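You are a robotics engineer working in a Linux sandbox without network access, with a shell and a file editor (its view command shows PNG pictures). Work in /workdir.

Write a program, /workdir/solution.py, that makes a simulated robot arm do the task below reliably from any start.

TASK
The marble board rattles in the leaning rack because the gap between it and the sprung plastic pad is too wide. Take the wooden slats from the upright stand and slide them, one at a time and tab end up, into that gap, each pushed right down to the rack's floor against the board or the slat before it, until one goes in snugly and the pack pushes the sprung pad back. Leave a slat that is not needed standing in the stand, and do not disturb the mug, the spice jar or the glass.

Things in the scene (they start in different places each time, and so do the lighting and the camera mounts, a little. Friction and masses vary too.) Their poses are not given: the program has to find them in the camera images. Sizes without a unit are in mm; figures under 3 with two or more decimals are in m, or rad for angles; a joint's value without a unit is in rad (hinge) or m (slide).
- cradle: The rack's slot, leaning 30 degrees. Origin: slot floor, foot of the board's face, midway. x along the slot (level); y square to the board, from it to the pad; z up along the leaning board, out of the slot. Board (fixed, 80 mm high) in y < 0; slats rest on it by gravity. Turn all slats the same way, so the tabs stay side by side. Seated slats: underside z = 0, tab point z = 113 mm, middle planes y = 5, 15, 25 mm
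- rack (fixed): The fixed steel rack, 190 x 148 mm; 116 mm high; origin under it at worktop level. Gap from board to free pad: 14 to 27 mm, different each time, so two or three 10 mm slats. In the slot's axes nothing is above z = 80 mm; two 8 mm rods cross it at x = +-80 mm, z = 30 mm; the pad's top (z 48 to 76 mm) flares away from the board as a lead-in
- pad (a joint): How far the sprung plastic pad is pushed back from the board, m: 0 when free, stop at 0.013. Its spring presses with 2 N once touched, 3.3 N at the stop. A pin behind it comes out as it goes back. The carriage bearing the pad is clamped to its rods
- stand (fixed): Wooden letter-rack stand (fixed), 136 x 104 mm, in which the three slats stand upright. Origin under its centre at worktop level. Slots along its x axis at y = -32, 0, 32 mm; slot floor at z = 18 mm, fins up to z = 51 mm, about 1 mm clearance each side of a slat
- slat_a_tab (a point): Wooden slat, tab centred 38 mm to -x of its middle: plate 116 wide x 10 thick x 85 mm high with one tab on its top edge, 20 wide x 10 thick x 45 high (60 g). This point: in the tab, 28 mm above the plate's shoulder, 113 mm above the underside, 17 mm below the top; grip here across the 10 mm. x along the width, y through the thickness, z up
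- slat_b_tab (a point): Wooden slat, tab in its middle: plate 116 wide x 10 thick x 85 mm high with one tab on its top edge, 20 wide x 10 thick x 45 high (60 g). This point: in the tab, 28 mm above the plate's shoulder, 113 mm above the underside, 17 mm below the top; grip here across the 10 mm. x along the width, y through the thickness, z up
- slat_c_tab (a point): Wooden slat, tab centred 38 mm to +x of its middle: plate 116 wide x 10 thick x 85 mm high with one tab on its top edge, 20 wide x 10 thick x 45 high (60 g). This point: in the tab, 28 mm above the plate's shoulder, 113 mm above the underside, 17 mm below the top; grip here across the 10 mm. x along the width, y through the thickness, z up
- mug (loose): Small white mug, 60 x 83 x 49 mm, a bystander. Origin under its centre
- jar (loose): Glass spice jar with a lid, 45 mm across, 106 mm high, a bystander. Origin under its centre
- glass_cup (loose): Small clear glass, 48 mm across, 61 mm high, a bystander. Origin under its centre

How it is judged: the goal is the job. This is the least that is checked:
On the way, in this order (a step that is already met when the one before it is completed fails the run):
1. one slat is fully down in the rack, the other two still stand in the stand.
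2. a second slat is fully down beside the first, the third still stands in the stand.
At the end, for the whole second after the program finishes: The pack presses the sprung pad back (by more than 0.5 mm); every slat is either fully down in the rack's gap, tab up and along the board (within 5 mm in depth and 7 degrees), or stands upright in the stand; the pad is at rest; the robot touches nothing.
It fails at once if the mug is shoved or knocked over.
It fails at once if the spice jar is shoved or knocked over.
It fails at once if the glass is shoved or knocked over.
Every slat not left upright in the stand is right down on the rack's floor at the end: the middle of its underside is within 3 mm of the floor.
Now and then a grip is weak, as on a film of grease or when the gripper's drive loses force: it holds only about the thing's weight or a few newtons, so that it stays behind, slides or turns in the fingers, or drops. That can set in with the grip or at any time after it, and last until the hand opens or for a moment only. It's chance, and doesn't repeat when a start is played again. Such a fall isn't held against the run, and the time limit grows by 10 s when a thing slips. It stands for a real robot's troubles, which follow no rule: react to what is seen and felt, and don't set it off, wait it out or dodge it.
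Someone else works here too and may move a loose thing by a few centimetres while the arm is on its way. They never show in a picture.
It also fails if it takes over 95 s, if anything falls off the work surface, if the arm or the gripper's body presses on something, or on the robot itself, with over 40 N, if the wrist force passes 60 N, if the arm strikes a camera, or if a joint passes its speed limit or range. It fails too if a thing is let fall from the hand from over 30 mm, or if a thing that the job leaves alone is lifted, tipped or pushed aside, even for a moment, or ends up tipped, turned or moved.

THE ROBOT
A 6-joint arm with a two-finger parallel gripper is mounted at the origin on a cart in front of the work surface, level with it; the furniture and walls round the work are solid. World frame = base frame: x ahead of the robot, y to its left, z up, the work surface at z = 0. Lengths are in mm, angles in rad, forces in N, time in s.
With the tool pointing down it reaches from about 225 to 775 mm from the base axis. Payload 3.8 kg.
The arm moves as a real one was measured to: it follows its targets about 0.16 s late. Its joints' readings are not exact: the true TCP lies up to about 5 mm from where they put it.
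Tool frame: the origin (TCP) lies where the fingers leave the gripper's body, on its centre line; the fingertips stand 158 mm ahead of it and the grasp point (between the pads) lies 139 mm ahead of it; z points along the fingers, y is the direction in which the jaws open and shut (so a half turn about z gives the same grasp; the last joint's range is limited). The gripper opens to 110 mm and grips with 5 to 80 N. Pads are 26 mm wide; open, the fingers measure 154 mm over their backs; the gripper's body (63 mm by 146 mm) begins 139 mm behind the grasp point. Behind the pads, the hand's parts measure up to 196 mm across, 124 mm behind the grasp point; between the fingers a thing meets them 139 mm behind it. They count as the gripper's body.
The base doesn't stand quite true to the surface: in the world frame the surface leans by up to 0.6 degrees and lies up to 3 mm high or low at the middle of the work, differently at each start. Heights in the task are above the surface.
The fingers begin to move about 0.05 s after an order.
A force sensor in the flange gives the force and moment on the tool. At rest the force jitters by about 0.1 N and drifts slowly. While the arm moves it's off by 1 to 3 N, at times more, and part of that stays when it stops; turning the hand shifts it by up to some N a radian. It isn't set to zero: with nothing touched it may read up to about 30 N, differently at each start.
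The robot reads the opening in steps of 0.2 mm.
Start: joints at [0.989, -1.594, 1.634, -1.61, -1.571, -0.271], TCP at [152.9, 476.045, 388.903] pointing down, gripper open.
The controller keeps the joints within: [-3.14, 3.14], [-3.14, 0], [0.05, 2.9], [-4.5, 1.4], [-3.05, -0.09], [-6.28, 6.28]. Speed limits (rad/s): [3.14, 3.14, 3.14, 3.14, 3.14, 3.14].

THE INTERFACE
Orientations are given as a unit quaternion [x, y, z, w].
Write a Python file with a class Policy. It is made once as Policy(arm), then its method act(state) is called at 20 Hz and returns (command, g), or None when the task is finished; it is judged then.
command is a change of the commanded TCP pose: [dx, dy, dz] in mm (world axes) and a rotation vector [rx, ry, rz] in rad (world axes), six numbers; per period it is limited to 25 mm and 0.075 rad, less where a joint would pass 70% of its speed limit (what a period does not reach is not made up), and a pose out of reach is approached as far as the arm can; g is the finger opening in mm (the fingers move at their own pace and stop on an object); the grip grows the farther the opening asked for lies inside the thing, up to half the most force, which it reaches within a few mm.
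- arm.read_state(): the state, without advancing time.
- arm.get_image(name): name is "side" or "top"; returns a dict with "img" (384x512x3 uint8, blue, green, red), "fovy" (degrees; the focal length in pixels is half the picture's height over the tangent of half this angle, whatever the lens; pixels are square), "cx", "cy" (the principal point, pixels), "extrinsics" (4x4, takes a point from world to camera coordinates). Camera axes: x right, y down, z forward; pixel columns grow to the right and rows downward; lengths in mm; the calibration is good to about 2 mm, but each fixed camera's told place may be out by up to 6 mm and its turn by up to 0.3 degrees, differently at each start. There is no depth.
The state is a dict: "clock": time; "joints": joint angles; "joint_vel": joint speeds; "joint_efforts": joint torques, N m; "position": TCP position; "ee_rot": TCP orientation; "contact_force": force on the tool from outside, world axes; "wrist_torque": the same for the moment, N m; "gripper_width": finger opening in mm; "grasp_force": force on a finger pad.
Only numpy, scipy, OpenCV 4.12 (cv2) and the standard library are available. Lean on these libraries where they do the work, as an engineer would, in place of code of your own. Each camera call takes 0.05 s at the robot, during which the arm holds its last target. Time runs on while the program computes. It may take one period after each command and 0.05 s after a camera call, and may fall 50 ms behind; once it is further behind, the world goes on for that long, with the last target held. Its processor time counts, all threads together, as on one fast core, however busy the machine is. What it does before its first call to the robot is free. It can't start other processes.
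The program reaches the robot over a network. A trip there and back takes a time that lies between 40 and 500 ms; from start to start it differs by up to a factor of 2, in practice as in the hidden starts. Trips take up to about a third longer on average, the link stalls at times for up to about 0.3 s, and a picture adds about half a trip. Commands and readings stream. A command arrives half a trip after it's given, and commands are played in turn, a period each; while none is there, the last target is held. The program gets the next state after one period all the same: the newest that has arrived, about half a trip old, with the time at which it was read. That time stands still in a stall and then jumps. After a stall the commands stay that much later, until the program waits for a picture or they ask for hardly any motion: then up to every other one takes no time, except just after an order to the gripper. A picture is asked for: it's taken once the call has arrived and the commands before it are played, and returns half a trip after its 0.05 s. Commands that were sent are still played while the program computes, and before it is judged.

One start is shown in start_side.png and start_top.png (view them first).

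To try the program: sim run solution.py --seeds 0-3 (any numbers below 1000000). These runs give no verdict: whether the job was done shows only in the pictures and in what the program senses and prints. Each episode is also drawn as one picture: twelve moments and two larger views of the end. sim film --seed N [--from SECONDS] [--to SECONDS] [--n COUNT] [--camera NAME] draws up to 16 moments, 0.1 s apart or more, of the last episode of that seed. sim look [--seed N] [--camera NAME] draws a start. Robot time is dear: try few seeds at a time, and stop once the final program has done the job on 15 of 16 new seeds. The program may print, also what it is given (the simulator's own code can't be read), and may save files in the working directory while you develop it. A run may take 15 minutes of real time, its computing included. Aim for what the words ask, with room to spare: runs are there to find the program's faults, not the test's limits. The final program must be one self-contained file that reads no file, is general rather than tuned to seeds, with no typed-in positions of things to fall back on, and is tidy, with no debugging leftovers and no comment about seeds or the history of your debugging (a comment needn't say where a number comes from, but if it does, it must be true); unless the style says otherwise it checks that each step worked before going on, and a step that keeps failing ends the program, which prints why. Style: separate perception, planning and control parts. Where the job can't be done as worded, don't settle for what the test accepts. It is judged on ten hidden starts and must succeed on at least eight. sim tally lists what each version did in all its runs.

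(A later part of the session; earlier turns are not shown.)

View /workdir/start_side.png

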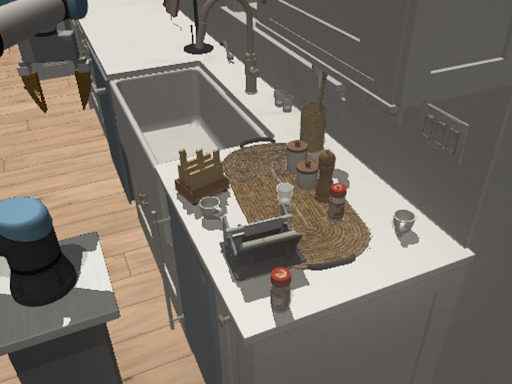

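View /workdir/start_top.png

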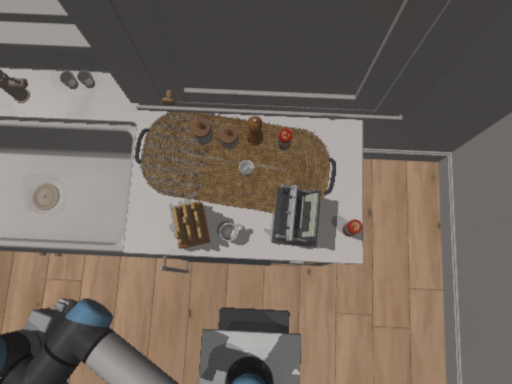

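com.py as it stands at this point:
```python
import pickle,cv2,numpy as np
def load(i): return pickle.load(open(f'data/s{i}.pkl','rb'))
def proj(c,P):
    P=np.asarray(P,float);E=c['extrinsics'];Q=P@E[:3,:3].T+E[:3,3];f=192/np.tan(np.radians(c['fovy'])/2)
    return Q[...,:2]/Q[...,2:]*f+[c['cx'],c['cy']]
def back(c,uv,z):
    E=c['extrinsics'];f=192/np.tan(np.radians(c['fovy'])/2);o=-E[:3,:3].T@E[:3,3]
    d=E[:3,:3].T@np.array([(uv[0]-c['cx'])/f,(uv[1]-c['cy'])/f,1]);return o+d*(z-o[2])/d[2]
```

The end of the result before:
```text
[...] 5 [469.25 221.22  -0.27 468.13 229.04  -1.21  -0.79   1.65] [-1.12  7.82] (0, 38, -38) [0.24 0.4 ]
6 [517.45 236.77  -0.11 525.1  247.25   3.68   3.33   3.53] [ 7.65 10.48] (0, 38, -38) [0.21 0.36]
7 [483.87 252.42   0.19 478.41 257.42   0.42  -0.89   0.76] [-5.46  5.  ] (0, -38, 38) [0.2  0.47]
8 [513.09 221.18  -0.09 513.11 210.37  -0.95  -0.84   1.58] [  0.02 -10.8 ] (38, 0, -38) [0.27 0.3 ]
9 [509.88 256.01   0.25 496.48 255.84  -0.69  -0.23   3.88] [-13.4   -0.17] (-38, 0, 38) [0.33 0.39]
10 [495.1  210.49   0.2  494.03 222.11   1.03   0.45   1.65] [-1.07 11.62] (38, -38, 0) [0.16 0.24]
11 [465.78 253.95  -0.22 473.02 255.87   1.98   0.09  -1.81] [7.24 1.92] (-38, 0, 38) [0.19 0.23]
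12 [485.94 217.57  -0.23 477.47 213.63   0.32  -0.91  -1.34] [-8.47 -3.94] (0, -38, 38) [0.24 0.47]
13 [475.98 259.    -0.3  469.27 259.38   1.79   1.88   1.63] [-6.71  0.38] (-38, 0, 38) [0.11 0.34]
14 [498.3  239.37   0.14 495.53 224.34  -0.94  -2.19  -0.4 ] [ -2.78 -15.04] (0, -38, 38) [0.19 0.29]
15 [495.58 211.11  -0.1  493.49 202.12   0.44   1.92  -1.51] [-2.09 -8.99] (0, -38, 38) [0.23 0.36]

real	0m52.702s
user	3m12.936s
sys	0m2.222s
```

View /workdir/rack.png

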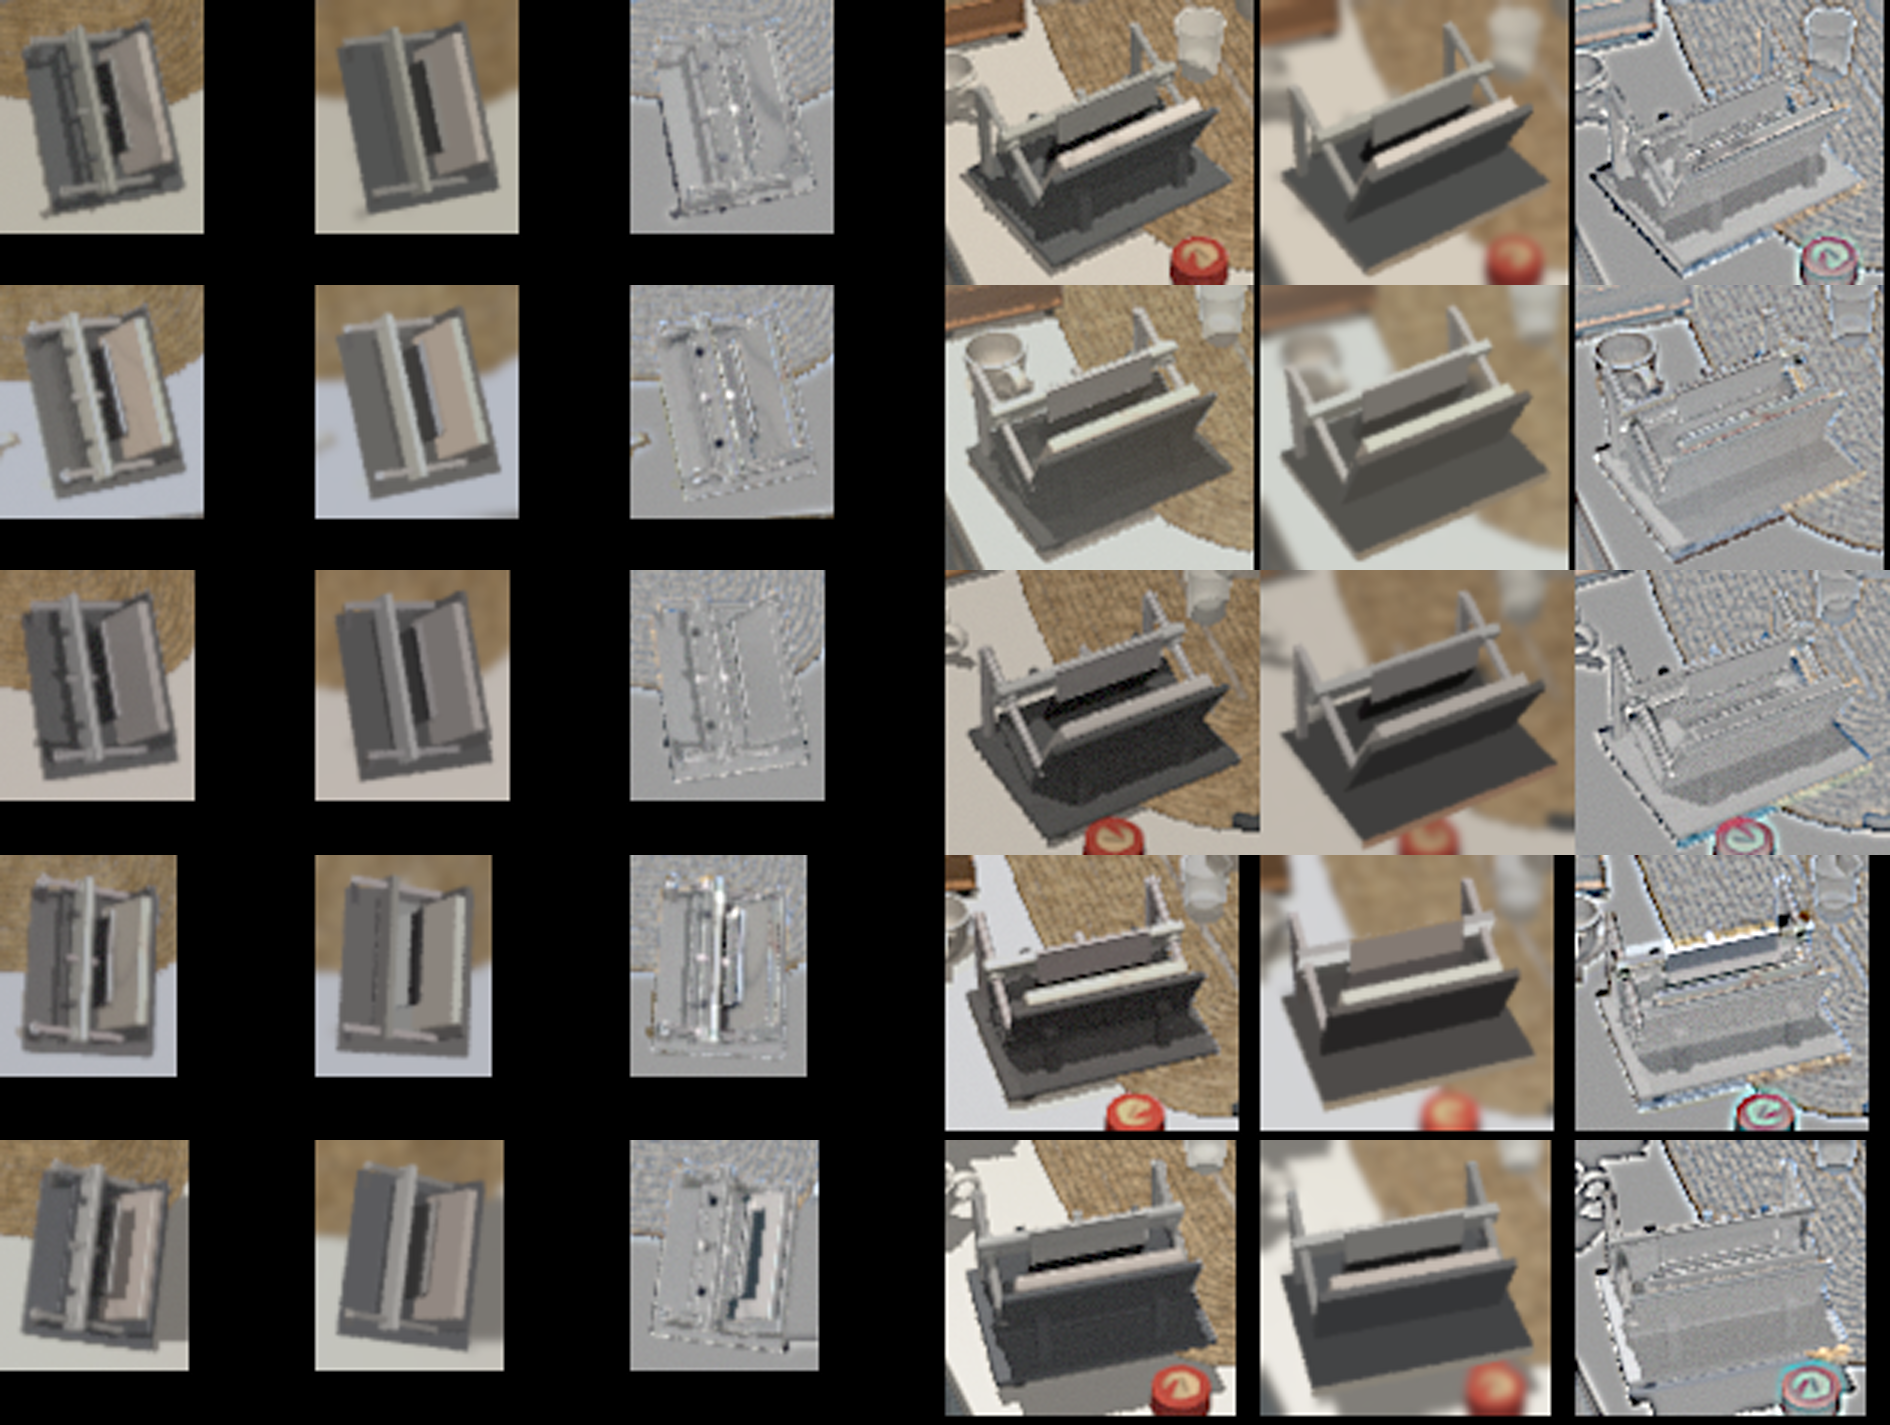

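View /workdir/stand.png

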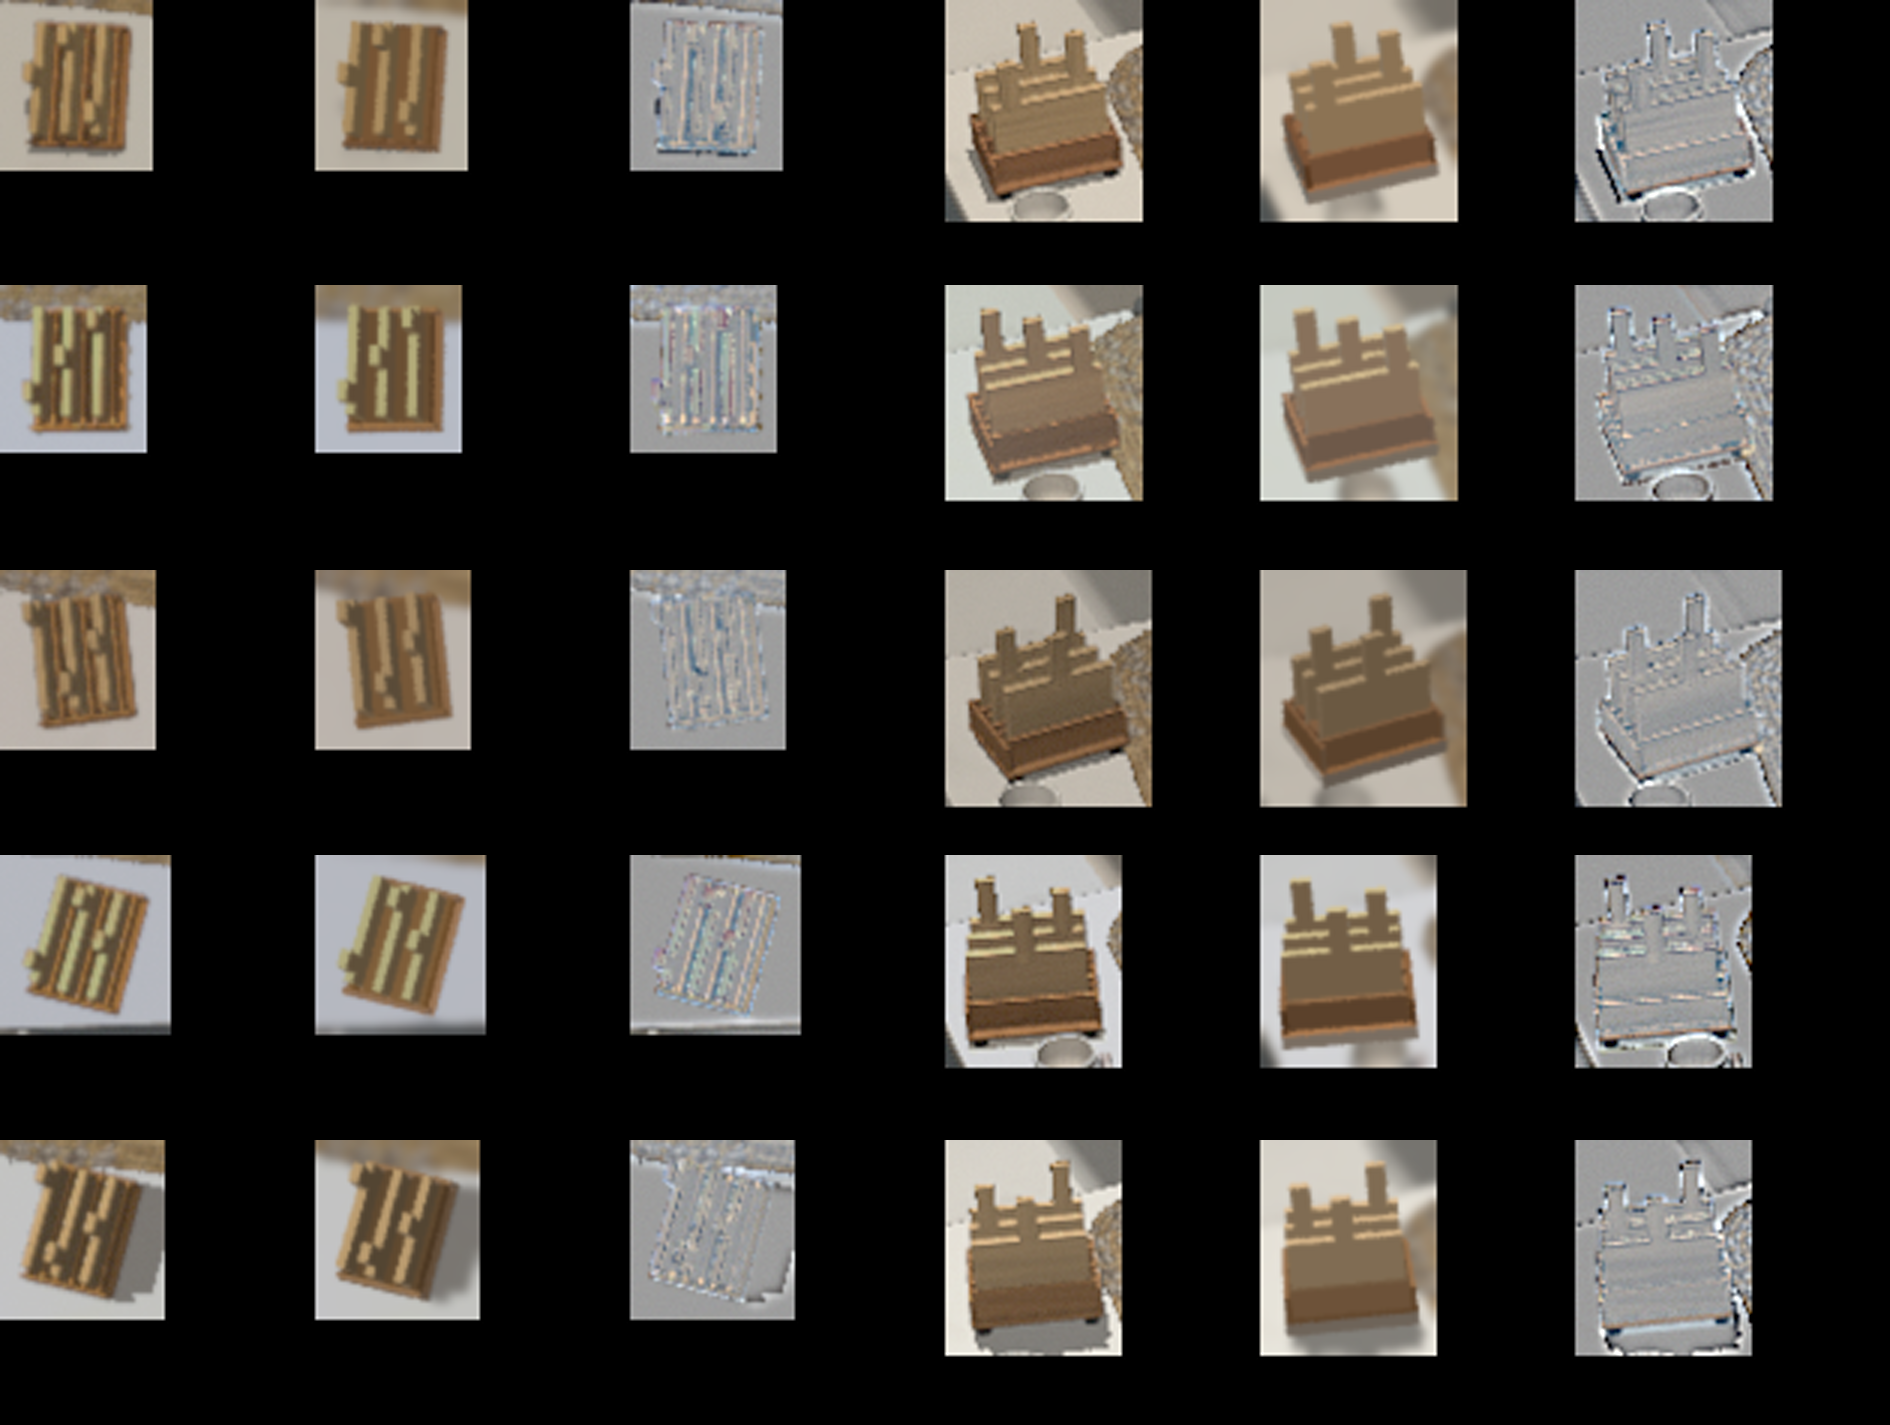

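```bash
cd /workdir; cat > ex1.py <<'E'
import numpy as np, pickle, cv2
from scipy.spatial.transform import Rotation as Ro
def pose(p=(0,0,0),r=(0,0,0)):
    T=np.eye(4);T[:3,:3]=Ro.from_rotvec(r).as_matrix();T[:3,3]=p;return T
TOOL=pose((0,0,139),(0,np.pi,0))
class Policy:
    def __init__(s, arm):
        s.arm=arm;s.gen=None;s.log=[];s.pics={};s.g=110;s.tag=''
    def act(s, st):
        s.st=st
        if s.gen is None:
            s.T=pose(st['position'],Ro.from_quat(st['ee_rot']).as_rotvec());s.gen=s.run()
        s.log.append((s.tag,st,s.T.copy(),s.g))
        c=next(s.gen,None)
        if c is None: pickle.dump((s.log,s.pics),open('data/ex1.pkl','wb'));return None
        return c,s.g
    def wait(s,t):
        for i in range(int(t*20)): yield np.zeros(6)
    def move(s,G,t):
        G0=s.T@np.linalg.inv(TOOL);n=int(t*20);r=Ro.from_matrix(G[:3,:3]@G0[:3,:3].T).as_rotvec()
        for i in range(1,n+1):
            a=(1-np.cos(np.pi*i/n))/2;N=pose(G0[:3,3]*(1-a)+a*G[:3,3],r*a);N[:3,:3]=N[:3,:3]@G0[:3,:3];N=N@TOOL
            c=np.r_[N[:3,3]-s.T[:3,3],Ro.from_matrix(N[:3,:3]@s.T[:3,:3].T).as_rotvec()];s.T=N;yield c
    def snap(s,k):
        yield from s.wait(.6)
        s.pics[k]=dict(top=s.arm.get_image('top'),side=s.arm.get_image('side'),st=s.arm.read_state(),T=s.T.copy())
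    def run(s):
        S=pose((494.5,223.2,0),(0,0,-.2));R=pose((548,-97.5,0),(0,0,-.17))@pose((0,-8,33),(np.pi/6,0,0))
        s.g=30
        for k,r in enumerate([(0,.6,0),(0,.9,0),(.52,0,0),(-.52,0,0)]):
            s.tag='cal%d'%k
            yield from s.move(pose((480,100,230),r if k>1 else -np.array(r)),2.5 if k==0 else 1.8);yield from s.snap(s.tag)
        G=S@pose((3,-32,131));s.tag='hover'
        yield from s.move(G@pose((0,0,55)),1.8);yield from s.snap('hover')
        s.tag='down';yield from s.move(G,1.2);yield from s.snap('down')
        for g in(20,16,13,11,10,9,8,7,6,4,0):
            s.tag='g%d'%g;s.g=g;yield from s.wait(.6)
        for y in(1,2,3,4,0,-1,-2,-3,-4,0):
            s.tag='y%d'%y;yield from s.move(G@pose((0,y,0)),.2);yield from s.wait(.6)
        s.tag='lift';yield from s.move(G@pose((0,0,150)),1.5);yield from s.snap('lift')
        s.tag='carry';yield from s.move(R@pose((0,12,113+110)),2.5);yield from s.snap('over')
        s.tag='in';yield from s.move(R@pose((0,12,113+20)),2.5);yield from s.snap('in')
        f0=s.st['contact_force']
        for y in np.arange(11,-6,-1):
            s.tag='ry%d'%y;yield from s.move(R@pose((0,y,133)),.1);yield from s.wait(.5)
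            if np.linalg.norm(s.st['contact_force']-f0)>6:break
        y+=3
        for z in np.arange(10,-12,-1):
            s.tag='rz%d'%z;yield from s.move(R@pose((0,y,113+z)),.6 if z==10 else .1);yield from s.wait(.5)
            if np.linalg.norm(s.st['contact_force']-f0)>14:break
        s.tag='open';s.g=24;yield from s.wait(.8)
        s.tag='out';yield from s.move(R@pose((0,y,113+70)),1);yield from s.move(S@pose((0,0,220)),2);yield from s.snap('end')
E
sim run ex1.py --seeds 4; cat > an1.py <<'E'
import pickle,numpy as np,cv2,itertools
from scipy.spatial.transform import Rotation as Ro
from com import proj
np.set_printoptions(suppress=True,linewidth=170,precision=2)
log,pics=pickle.load(open('data/ex1.pkl','rb'));f0=log[0][1]['contact_force'];t0=log[0][1]['wrist_torque']
for k,g in itertools.groupby(log,key=lambda a:a[0]):
    tag,st,T,gg=list(g)[-1];R=T[:3,:3]*[-1,1,-1]
    print(k,round(st['clock'],2),'err',(st['position']-T[:3,3])@R,'F',(st['contact_force']-f0)@R,'M',(st['wrist_torque']-t0)@R,round(st['gripper_width'],1),round(st['grasp_force'],1))
rows=[]
for n in('top','side'):
    T=[]
    for k,d in pics.items():
        u,v=proj(d[n],(d['T']@[0,0,139,1])[:3]).astype(int);im=cv2.copyMakeBorder(d[n]['img'],60,60,60,60,0)
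        T.append(cv2.resize(im[v:v+120,u+10:u+110],None,fx=4,fy=4,interpolation=cv2.INTER_CUBIC))
    rows+=[np.hstack(T[:5]),np.hstack(T[5:])]
cv2.imwrite('z1.png',np.vstack(rows))
E
python3 an1.py
```

View /workdir/z1.png

```text
seed 4: ran (63.75 s)
  peaks (forces smoothed over 0.04 s; joint_speed as a share of its limit): {'wrist_N': 14.33, 'joint_speed': 0.4}
seed 4 drawn, picture: /workdir/pics/film_18_4.png
1 run
 0.0 err [0. 0. 0.] F [0. 0. 0.] M [0. 0. 0.] 110.5 0.0
cal0 3.08 err [-0.01  0.    0.  ] F [-0.63  5.21 -1.42] M [ 0.13  1.51 -0.02] 30.0 0.0
cal1 5.73 err [ 0.01 -0.   -0.  ] F [-2.27  4.85 -2.21] M [ 0.11  2.06 -0.01] 30.0 0.0
cal2 8.43 err [ 0. -0. -0.] F [ 0.81  4.1  -1.41] M [-1.19 -0.02  0.11] 30.0 0.0
cal3 11.07 err [ 0.  0. -0.] F [0.67 5.52 1.53] M [ 1.53  0.09 -0.09] 30.0 0.0
hover 13.74 err [-0. -0. -0.] F [0.39 5.49 0.06] M [ 0.18  0.04 -0.01] 30.0 0.0
down 15.82 err [-0.    0.01  0.01] F [0.02 5.23 0.47] M [ 0.19  0.03 -0.02] 30.0 0.0
g20 16.7 err [-0. -0. -0.] F [-0.01  5.26  0.91] M [ 0.19  0.03 -0.02] 19.9 0.0
g16 17.3 err [0. 0. 0.] F [0.15 5.46 0.66] M [ 0.18  0.03 -0.02] 16.0 0.0
g13 17.9 err [0. 0. 0.] F [-0.01  5.47  0.43] M [ 0.19  0.04 -0.02] 13.0 0.0
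g11 18.51 err [0. 0. 0.] F [0.45 5.22 0.93] M [ 0.18  0.03 -0.02] 11.0 0.0
g10 19.1 err [-0.   -0.01 -0.01] F [0.24 5.01 1.27] M [ 0.13  0.03 -0.02] 10.0 0.6
g9 19.7 err [ 0.01 -0.01 -0.  ] F [-0.08  4.68  0.33] M [ 0.13  0.03 -0.01] 9.2 11.0
g8 20.29 err [ 0.   -0.01 -0.01] F [-0.15  5.39  0.46] M [ 0.13  0.04 -0.02] 8.5 22.0
g7 20.9 err [ 0.   -0.01  0.  ] F [0.05 5.16 0.95] M [ 0.14  0.03 -0.02] 8.5 23.9
g6 21.51 err [ 0.   -0.01 -0.02] F [0.04 5.74 0.8 ] M [ 0.13  0.03 -0.02] 8.5 23.9
g4 22.1 err [ 0.   -0.02 -0.01] F [0.   5.3  1.03] M [ 0.13  0.03 -0.02] 8.5 23.9
g0 22.7 err [ 0.   -0.02 -0.01] F [-0.41  5.62  0.9 ] M [ 0.12  0.03 -0.02] 8.5 23.9
y1 23.49 err [ 0.01 -0.08 -0.01] F [-0.36  4.57  1.3 ] M [-0.16  0.08 -0.03] 8.5 23.9
y2 24.3 err [ 0.02 -0.17  0.  ] F [-0.85  3.33  1.75] M [-0.55  0.15 -0.03] 8.5 23.9
y3 25.1 err [ 0.03 -0.26 -0.02] F [-0.61  2.57  1.58] M [-0.97  0.16 -0.03] 8.5 23.9
y4 25.9 err [ 0.05 -0.36 -0.03] F [-0.21  1.09  1.44] M [-1.4   0.17 -0.04] 8.5 23.9
y0 26.7 err [-0.    0.02 -0.01] F [-0.27  5.55 -1.15] M [ 0.24  0.05 -0.02] 8.5 23.9
y-1 27.5 err [-0.01  0.01 -0.02] F [-0.13  5.93  0.2 ] M [ 0.25  0.04 -0.02] 8.5 23.9
y-2 28.3 err [-0.01  0.02 -0.02] F [-0.21  5.25 -0.21] M [ 0.24  0.04 -0.02] 8.5 23.9
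y-3 29.1 err [-0.02  0.11  0.04] F [-0.28  6.53  0.76] M [ 0.59  0.07 -0.01] 8.5 23.9
y-4 29.89 err [-0.02  0.19  0.09] F [-0.82  6.8   0.31] M [ 0.94  0.08 -0.01] 8.5 23.9
y0 30.71 err [ 0.02 -0.03  0.02] F [ 0.19  5.28 -0.49] M [ 0.08  0.04 -0.01] 8.5 23.9
lift 32.81 err [-0.    0.   -0.09] F [-0.27  5.47 -1.5 ] M [ 0.19  0.05 -0.02] 8.5 23.9
carry 36.18 err [-0.02  0.02 -0.09] F [ 0.26  4.14 -2.31] M [-1.33 -0.01  0.1 ] 8.5 23.9
in 39.56 err [-0.02 -0.05 -0.03] F [ 0.04  3.76 -1.64] M [-1.37  0.01  0.09] 8.5 23.9
ry11 40.45 err [-0.01 -0.03 -0.05] F [ 0.35  3.87 -1.84] M [-1.34 -0.    0.09] 8.5 23.9
ry10 41.05 err [-0.02 -0.03 -0.05] F [ 0.69  3.83 -1.5 ] M [-1.33 -0.01  0.08] 8.5 23.9
ry9 41.65 err [-0.02 -0.03 -0.05] F [ 0.77  3.47 -1.77] M [-1.34 -0.01  0.09] 8.5 23.9
ry8 42.25 err [-0.01 -0.04 -0.06] F [ 0.41  3.71 -1.42] M [-1.33  0.01  0.09] 8.5 23.9
ry7 42.85 err [-0.02 -0.04 -0.05] F [ 0.68  3.34 -1.15] M [-1.34 -0.01  0.09] 8.5 23.9
ry6 43.45 err [-0.01 -0.01 -0.06] F [ 0.47  3.92 -1.65] M [-1.21 -0.01  0.07] 8.5 23.9
ry5 44.04 err [ 0.    0.14 -0.08] F [ 0.23  5.46 -1.79] M [-0.65  0.03  0.07] 8.5 23.9
ry4 44.64 err [ 0.03  0.33 -0.09] F [-0.32  8.08 -1.77] M [0.12 0.06 0.08] 8.5 23.9
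ry3 45.25 err [ 0.05  0.54 -0.1 ] F [-0.78  9.6  -1.28] M [0.91 0.1  0.09] 8.5 23.9
ry2 45.86 err [ 0.08  0.74 -0.12] F [-0.75 12.19 -0.12] M [1.7  0.12 0.11] 8.6 23.9
rz10 46.95 err [ 0.    0.1  -0.06] F [-0.23  5.11 -1.88] M [-0.76  0.01  0.09] 8.3 23.9
rz9 47.55 err [ 0.01  0.12 -0.06] F [ 0.09  4.39 -1.46] M [-0.75  0.01  0.08] 8.3 23.9
rz8 48.15 err [ 0.01  0.13 -0.06] F [ 0.01  5.21 -1.8 ] M [-0.73  0.01  0.08] 8.3 23.9
rz7 48.6 err [ 0.    0.12 -0.01] F [ 0.72  5.55 -1.38] M [-0.71 -0.01  0.08] 8.3 23.9
rz6 49.34 err [ 0.01  0.13 -0.05] F [ 0.44  5.41 -1.65] M [-0.69 -0.    0.08] 8.3 23.9
rz5 49.95 err [ 0.01  0.14 -0.05] F [ 0.36  5.56 -1.31] M [-0.67 -0.01  0.09] 8.3 23.9
rz4 50.55 err [ 0.    0.14 -0.06] F [ 0.21  5.   -1.88] M [-0.66  0.01  0.08] 8.3 23.9
rz3 51.16 err [0.03 0.17 0.13] F [0.23 5.5  0.87] M [-0.48  0.16  0.06] 8.5 23.9
rz2 51.75 err [0.05 0.17 0.14] F [0.47 5.76 1.  ] M [-0.48  0.06  0.07] 8.5 23.9
rz1 52.35 err [0.05 0.18 0.15] F [0.43 6.12 0.94] M [-0.48  0.07  0.07] 8.5 23.9
rz0 52.94 err [0.05 0.18 0.13] F [0.14 5.9  1.5 ] M [-0.47  0.06  0.08] 8.5 23.9
rz-1 53.55 err [0.05 0.19 0.12] F [0.61 6.   1.75] M [-0.44  0.05  0.08] 8.5 23.9
rz-2 54.15 err [0.05 0.19 0.13] F [-0.03  6.15  1.11] M [-0.44  0.07  0.08] 8.5 23.9
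rz-3 54.75 err [0.04 0.2  0.13] F [0.4  6.81 1.09] M [-0.41  0.08  0.09] 8.5 23.9
rz-4 55.35 err [0.05 0.19 0.13] F [0.11 6.58 0.82] M [-0.39  0.08  0.09] 8.5 23.9
rz-5 55.95 err [0.06 0.21 0.12] F [-0.05  6.41  1.05] M [-0.38  0.07  0.08] 8.5 23.9
rz-6 56.55 err [0.05 0.21 0.11] F [0.45 5.99 0.93] M [-0.38  0.07  0.08] 8.5 23.9
rz-7 57.12 err [0.06 0.22 0.19] F [0.19 6.26 1.93] M [-0.34  0.09  0.08] 8.5 23.9
rz-8 57.75 err [0.1  0.34 0.87] F [-2.54  8.23 11.84] M [0.44 1.01 0.06] 7.7 40.7
open 58.55 err [-0.   -0.01  0.  ] F [ 0.25  3.96 -0.96] M [-1.19 -0.01  0.09] 24.0 0.0
out 62.15 err [-0.   -0.01 -0.  ] F [ 0.42  5.17 -0.52] M [ 0.17  0.03 -0.02] 24.0 0.0
```

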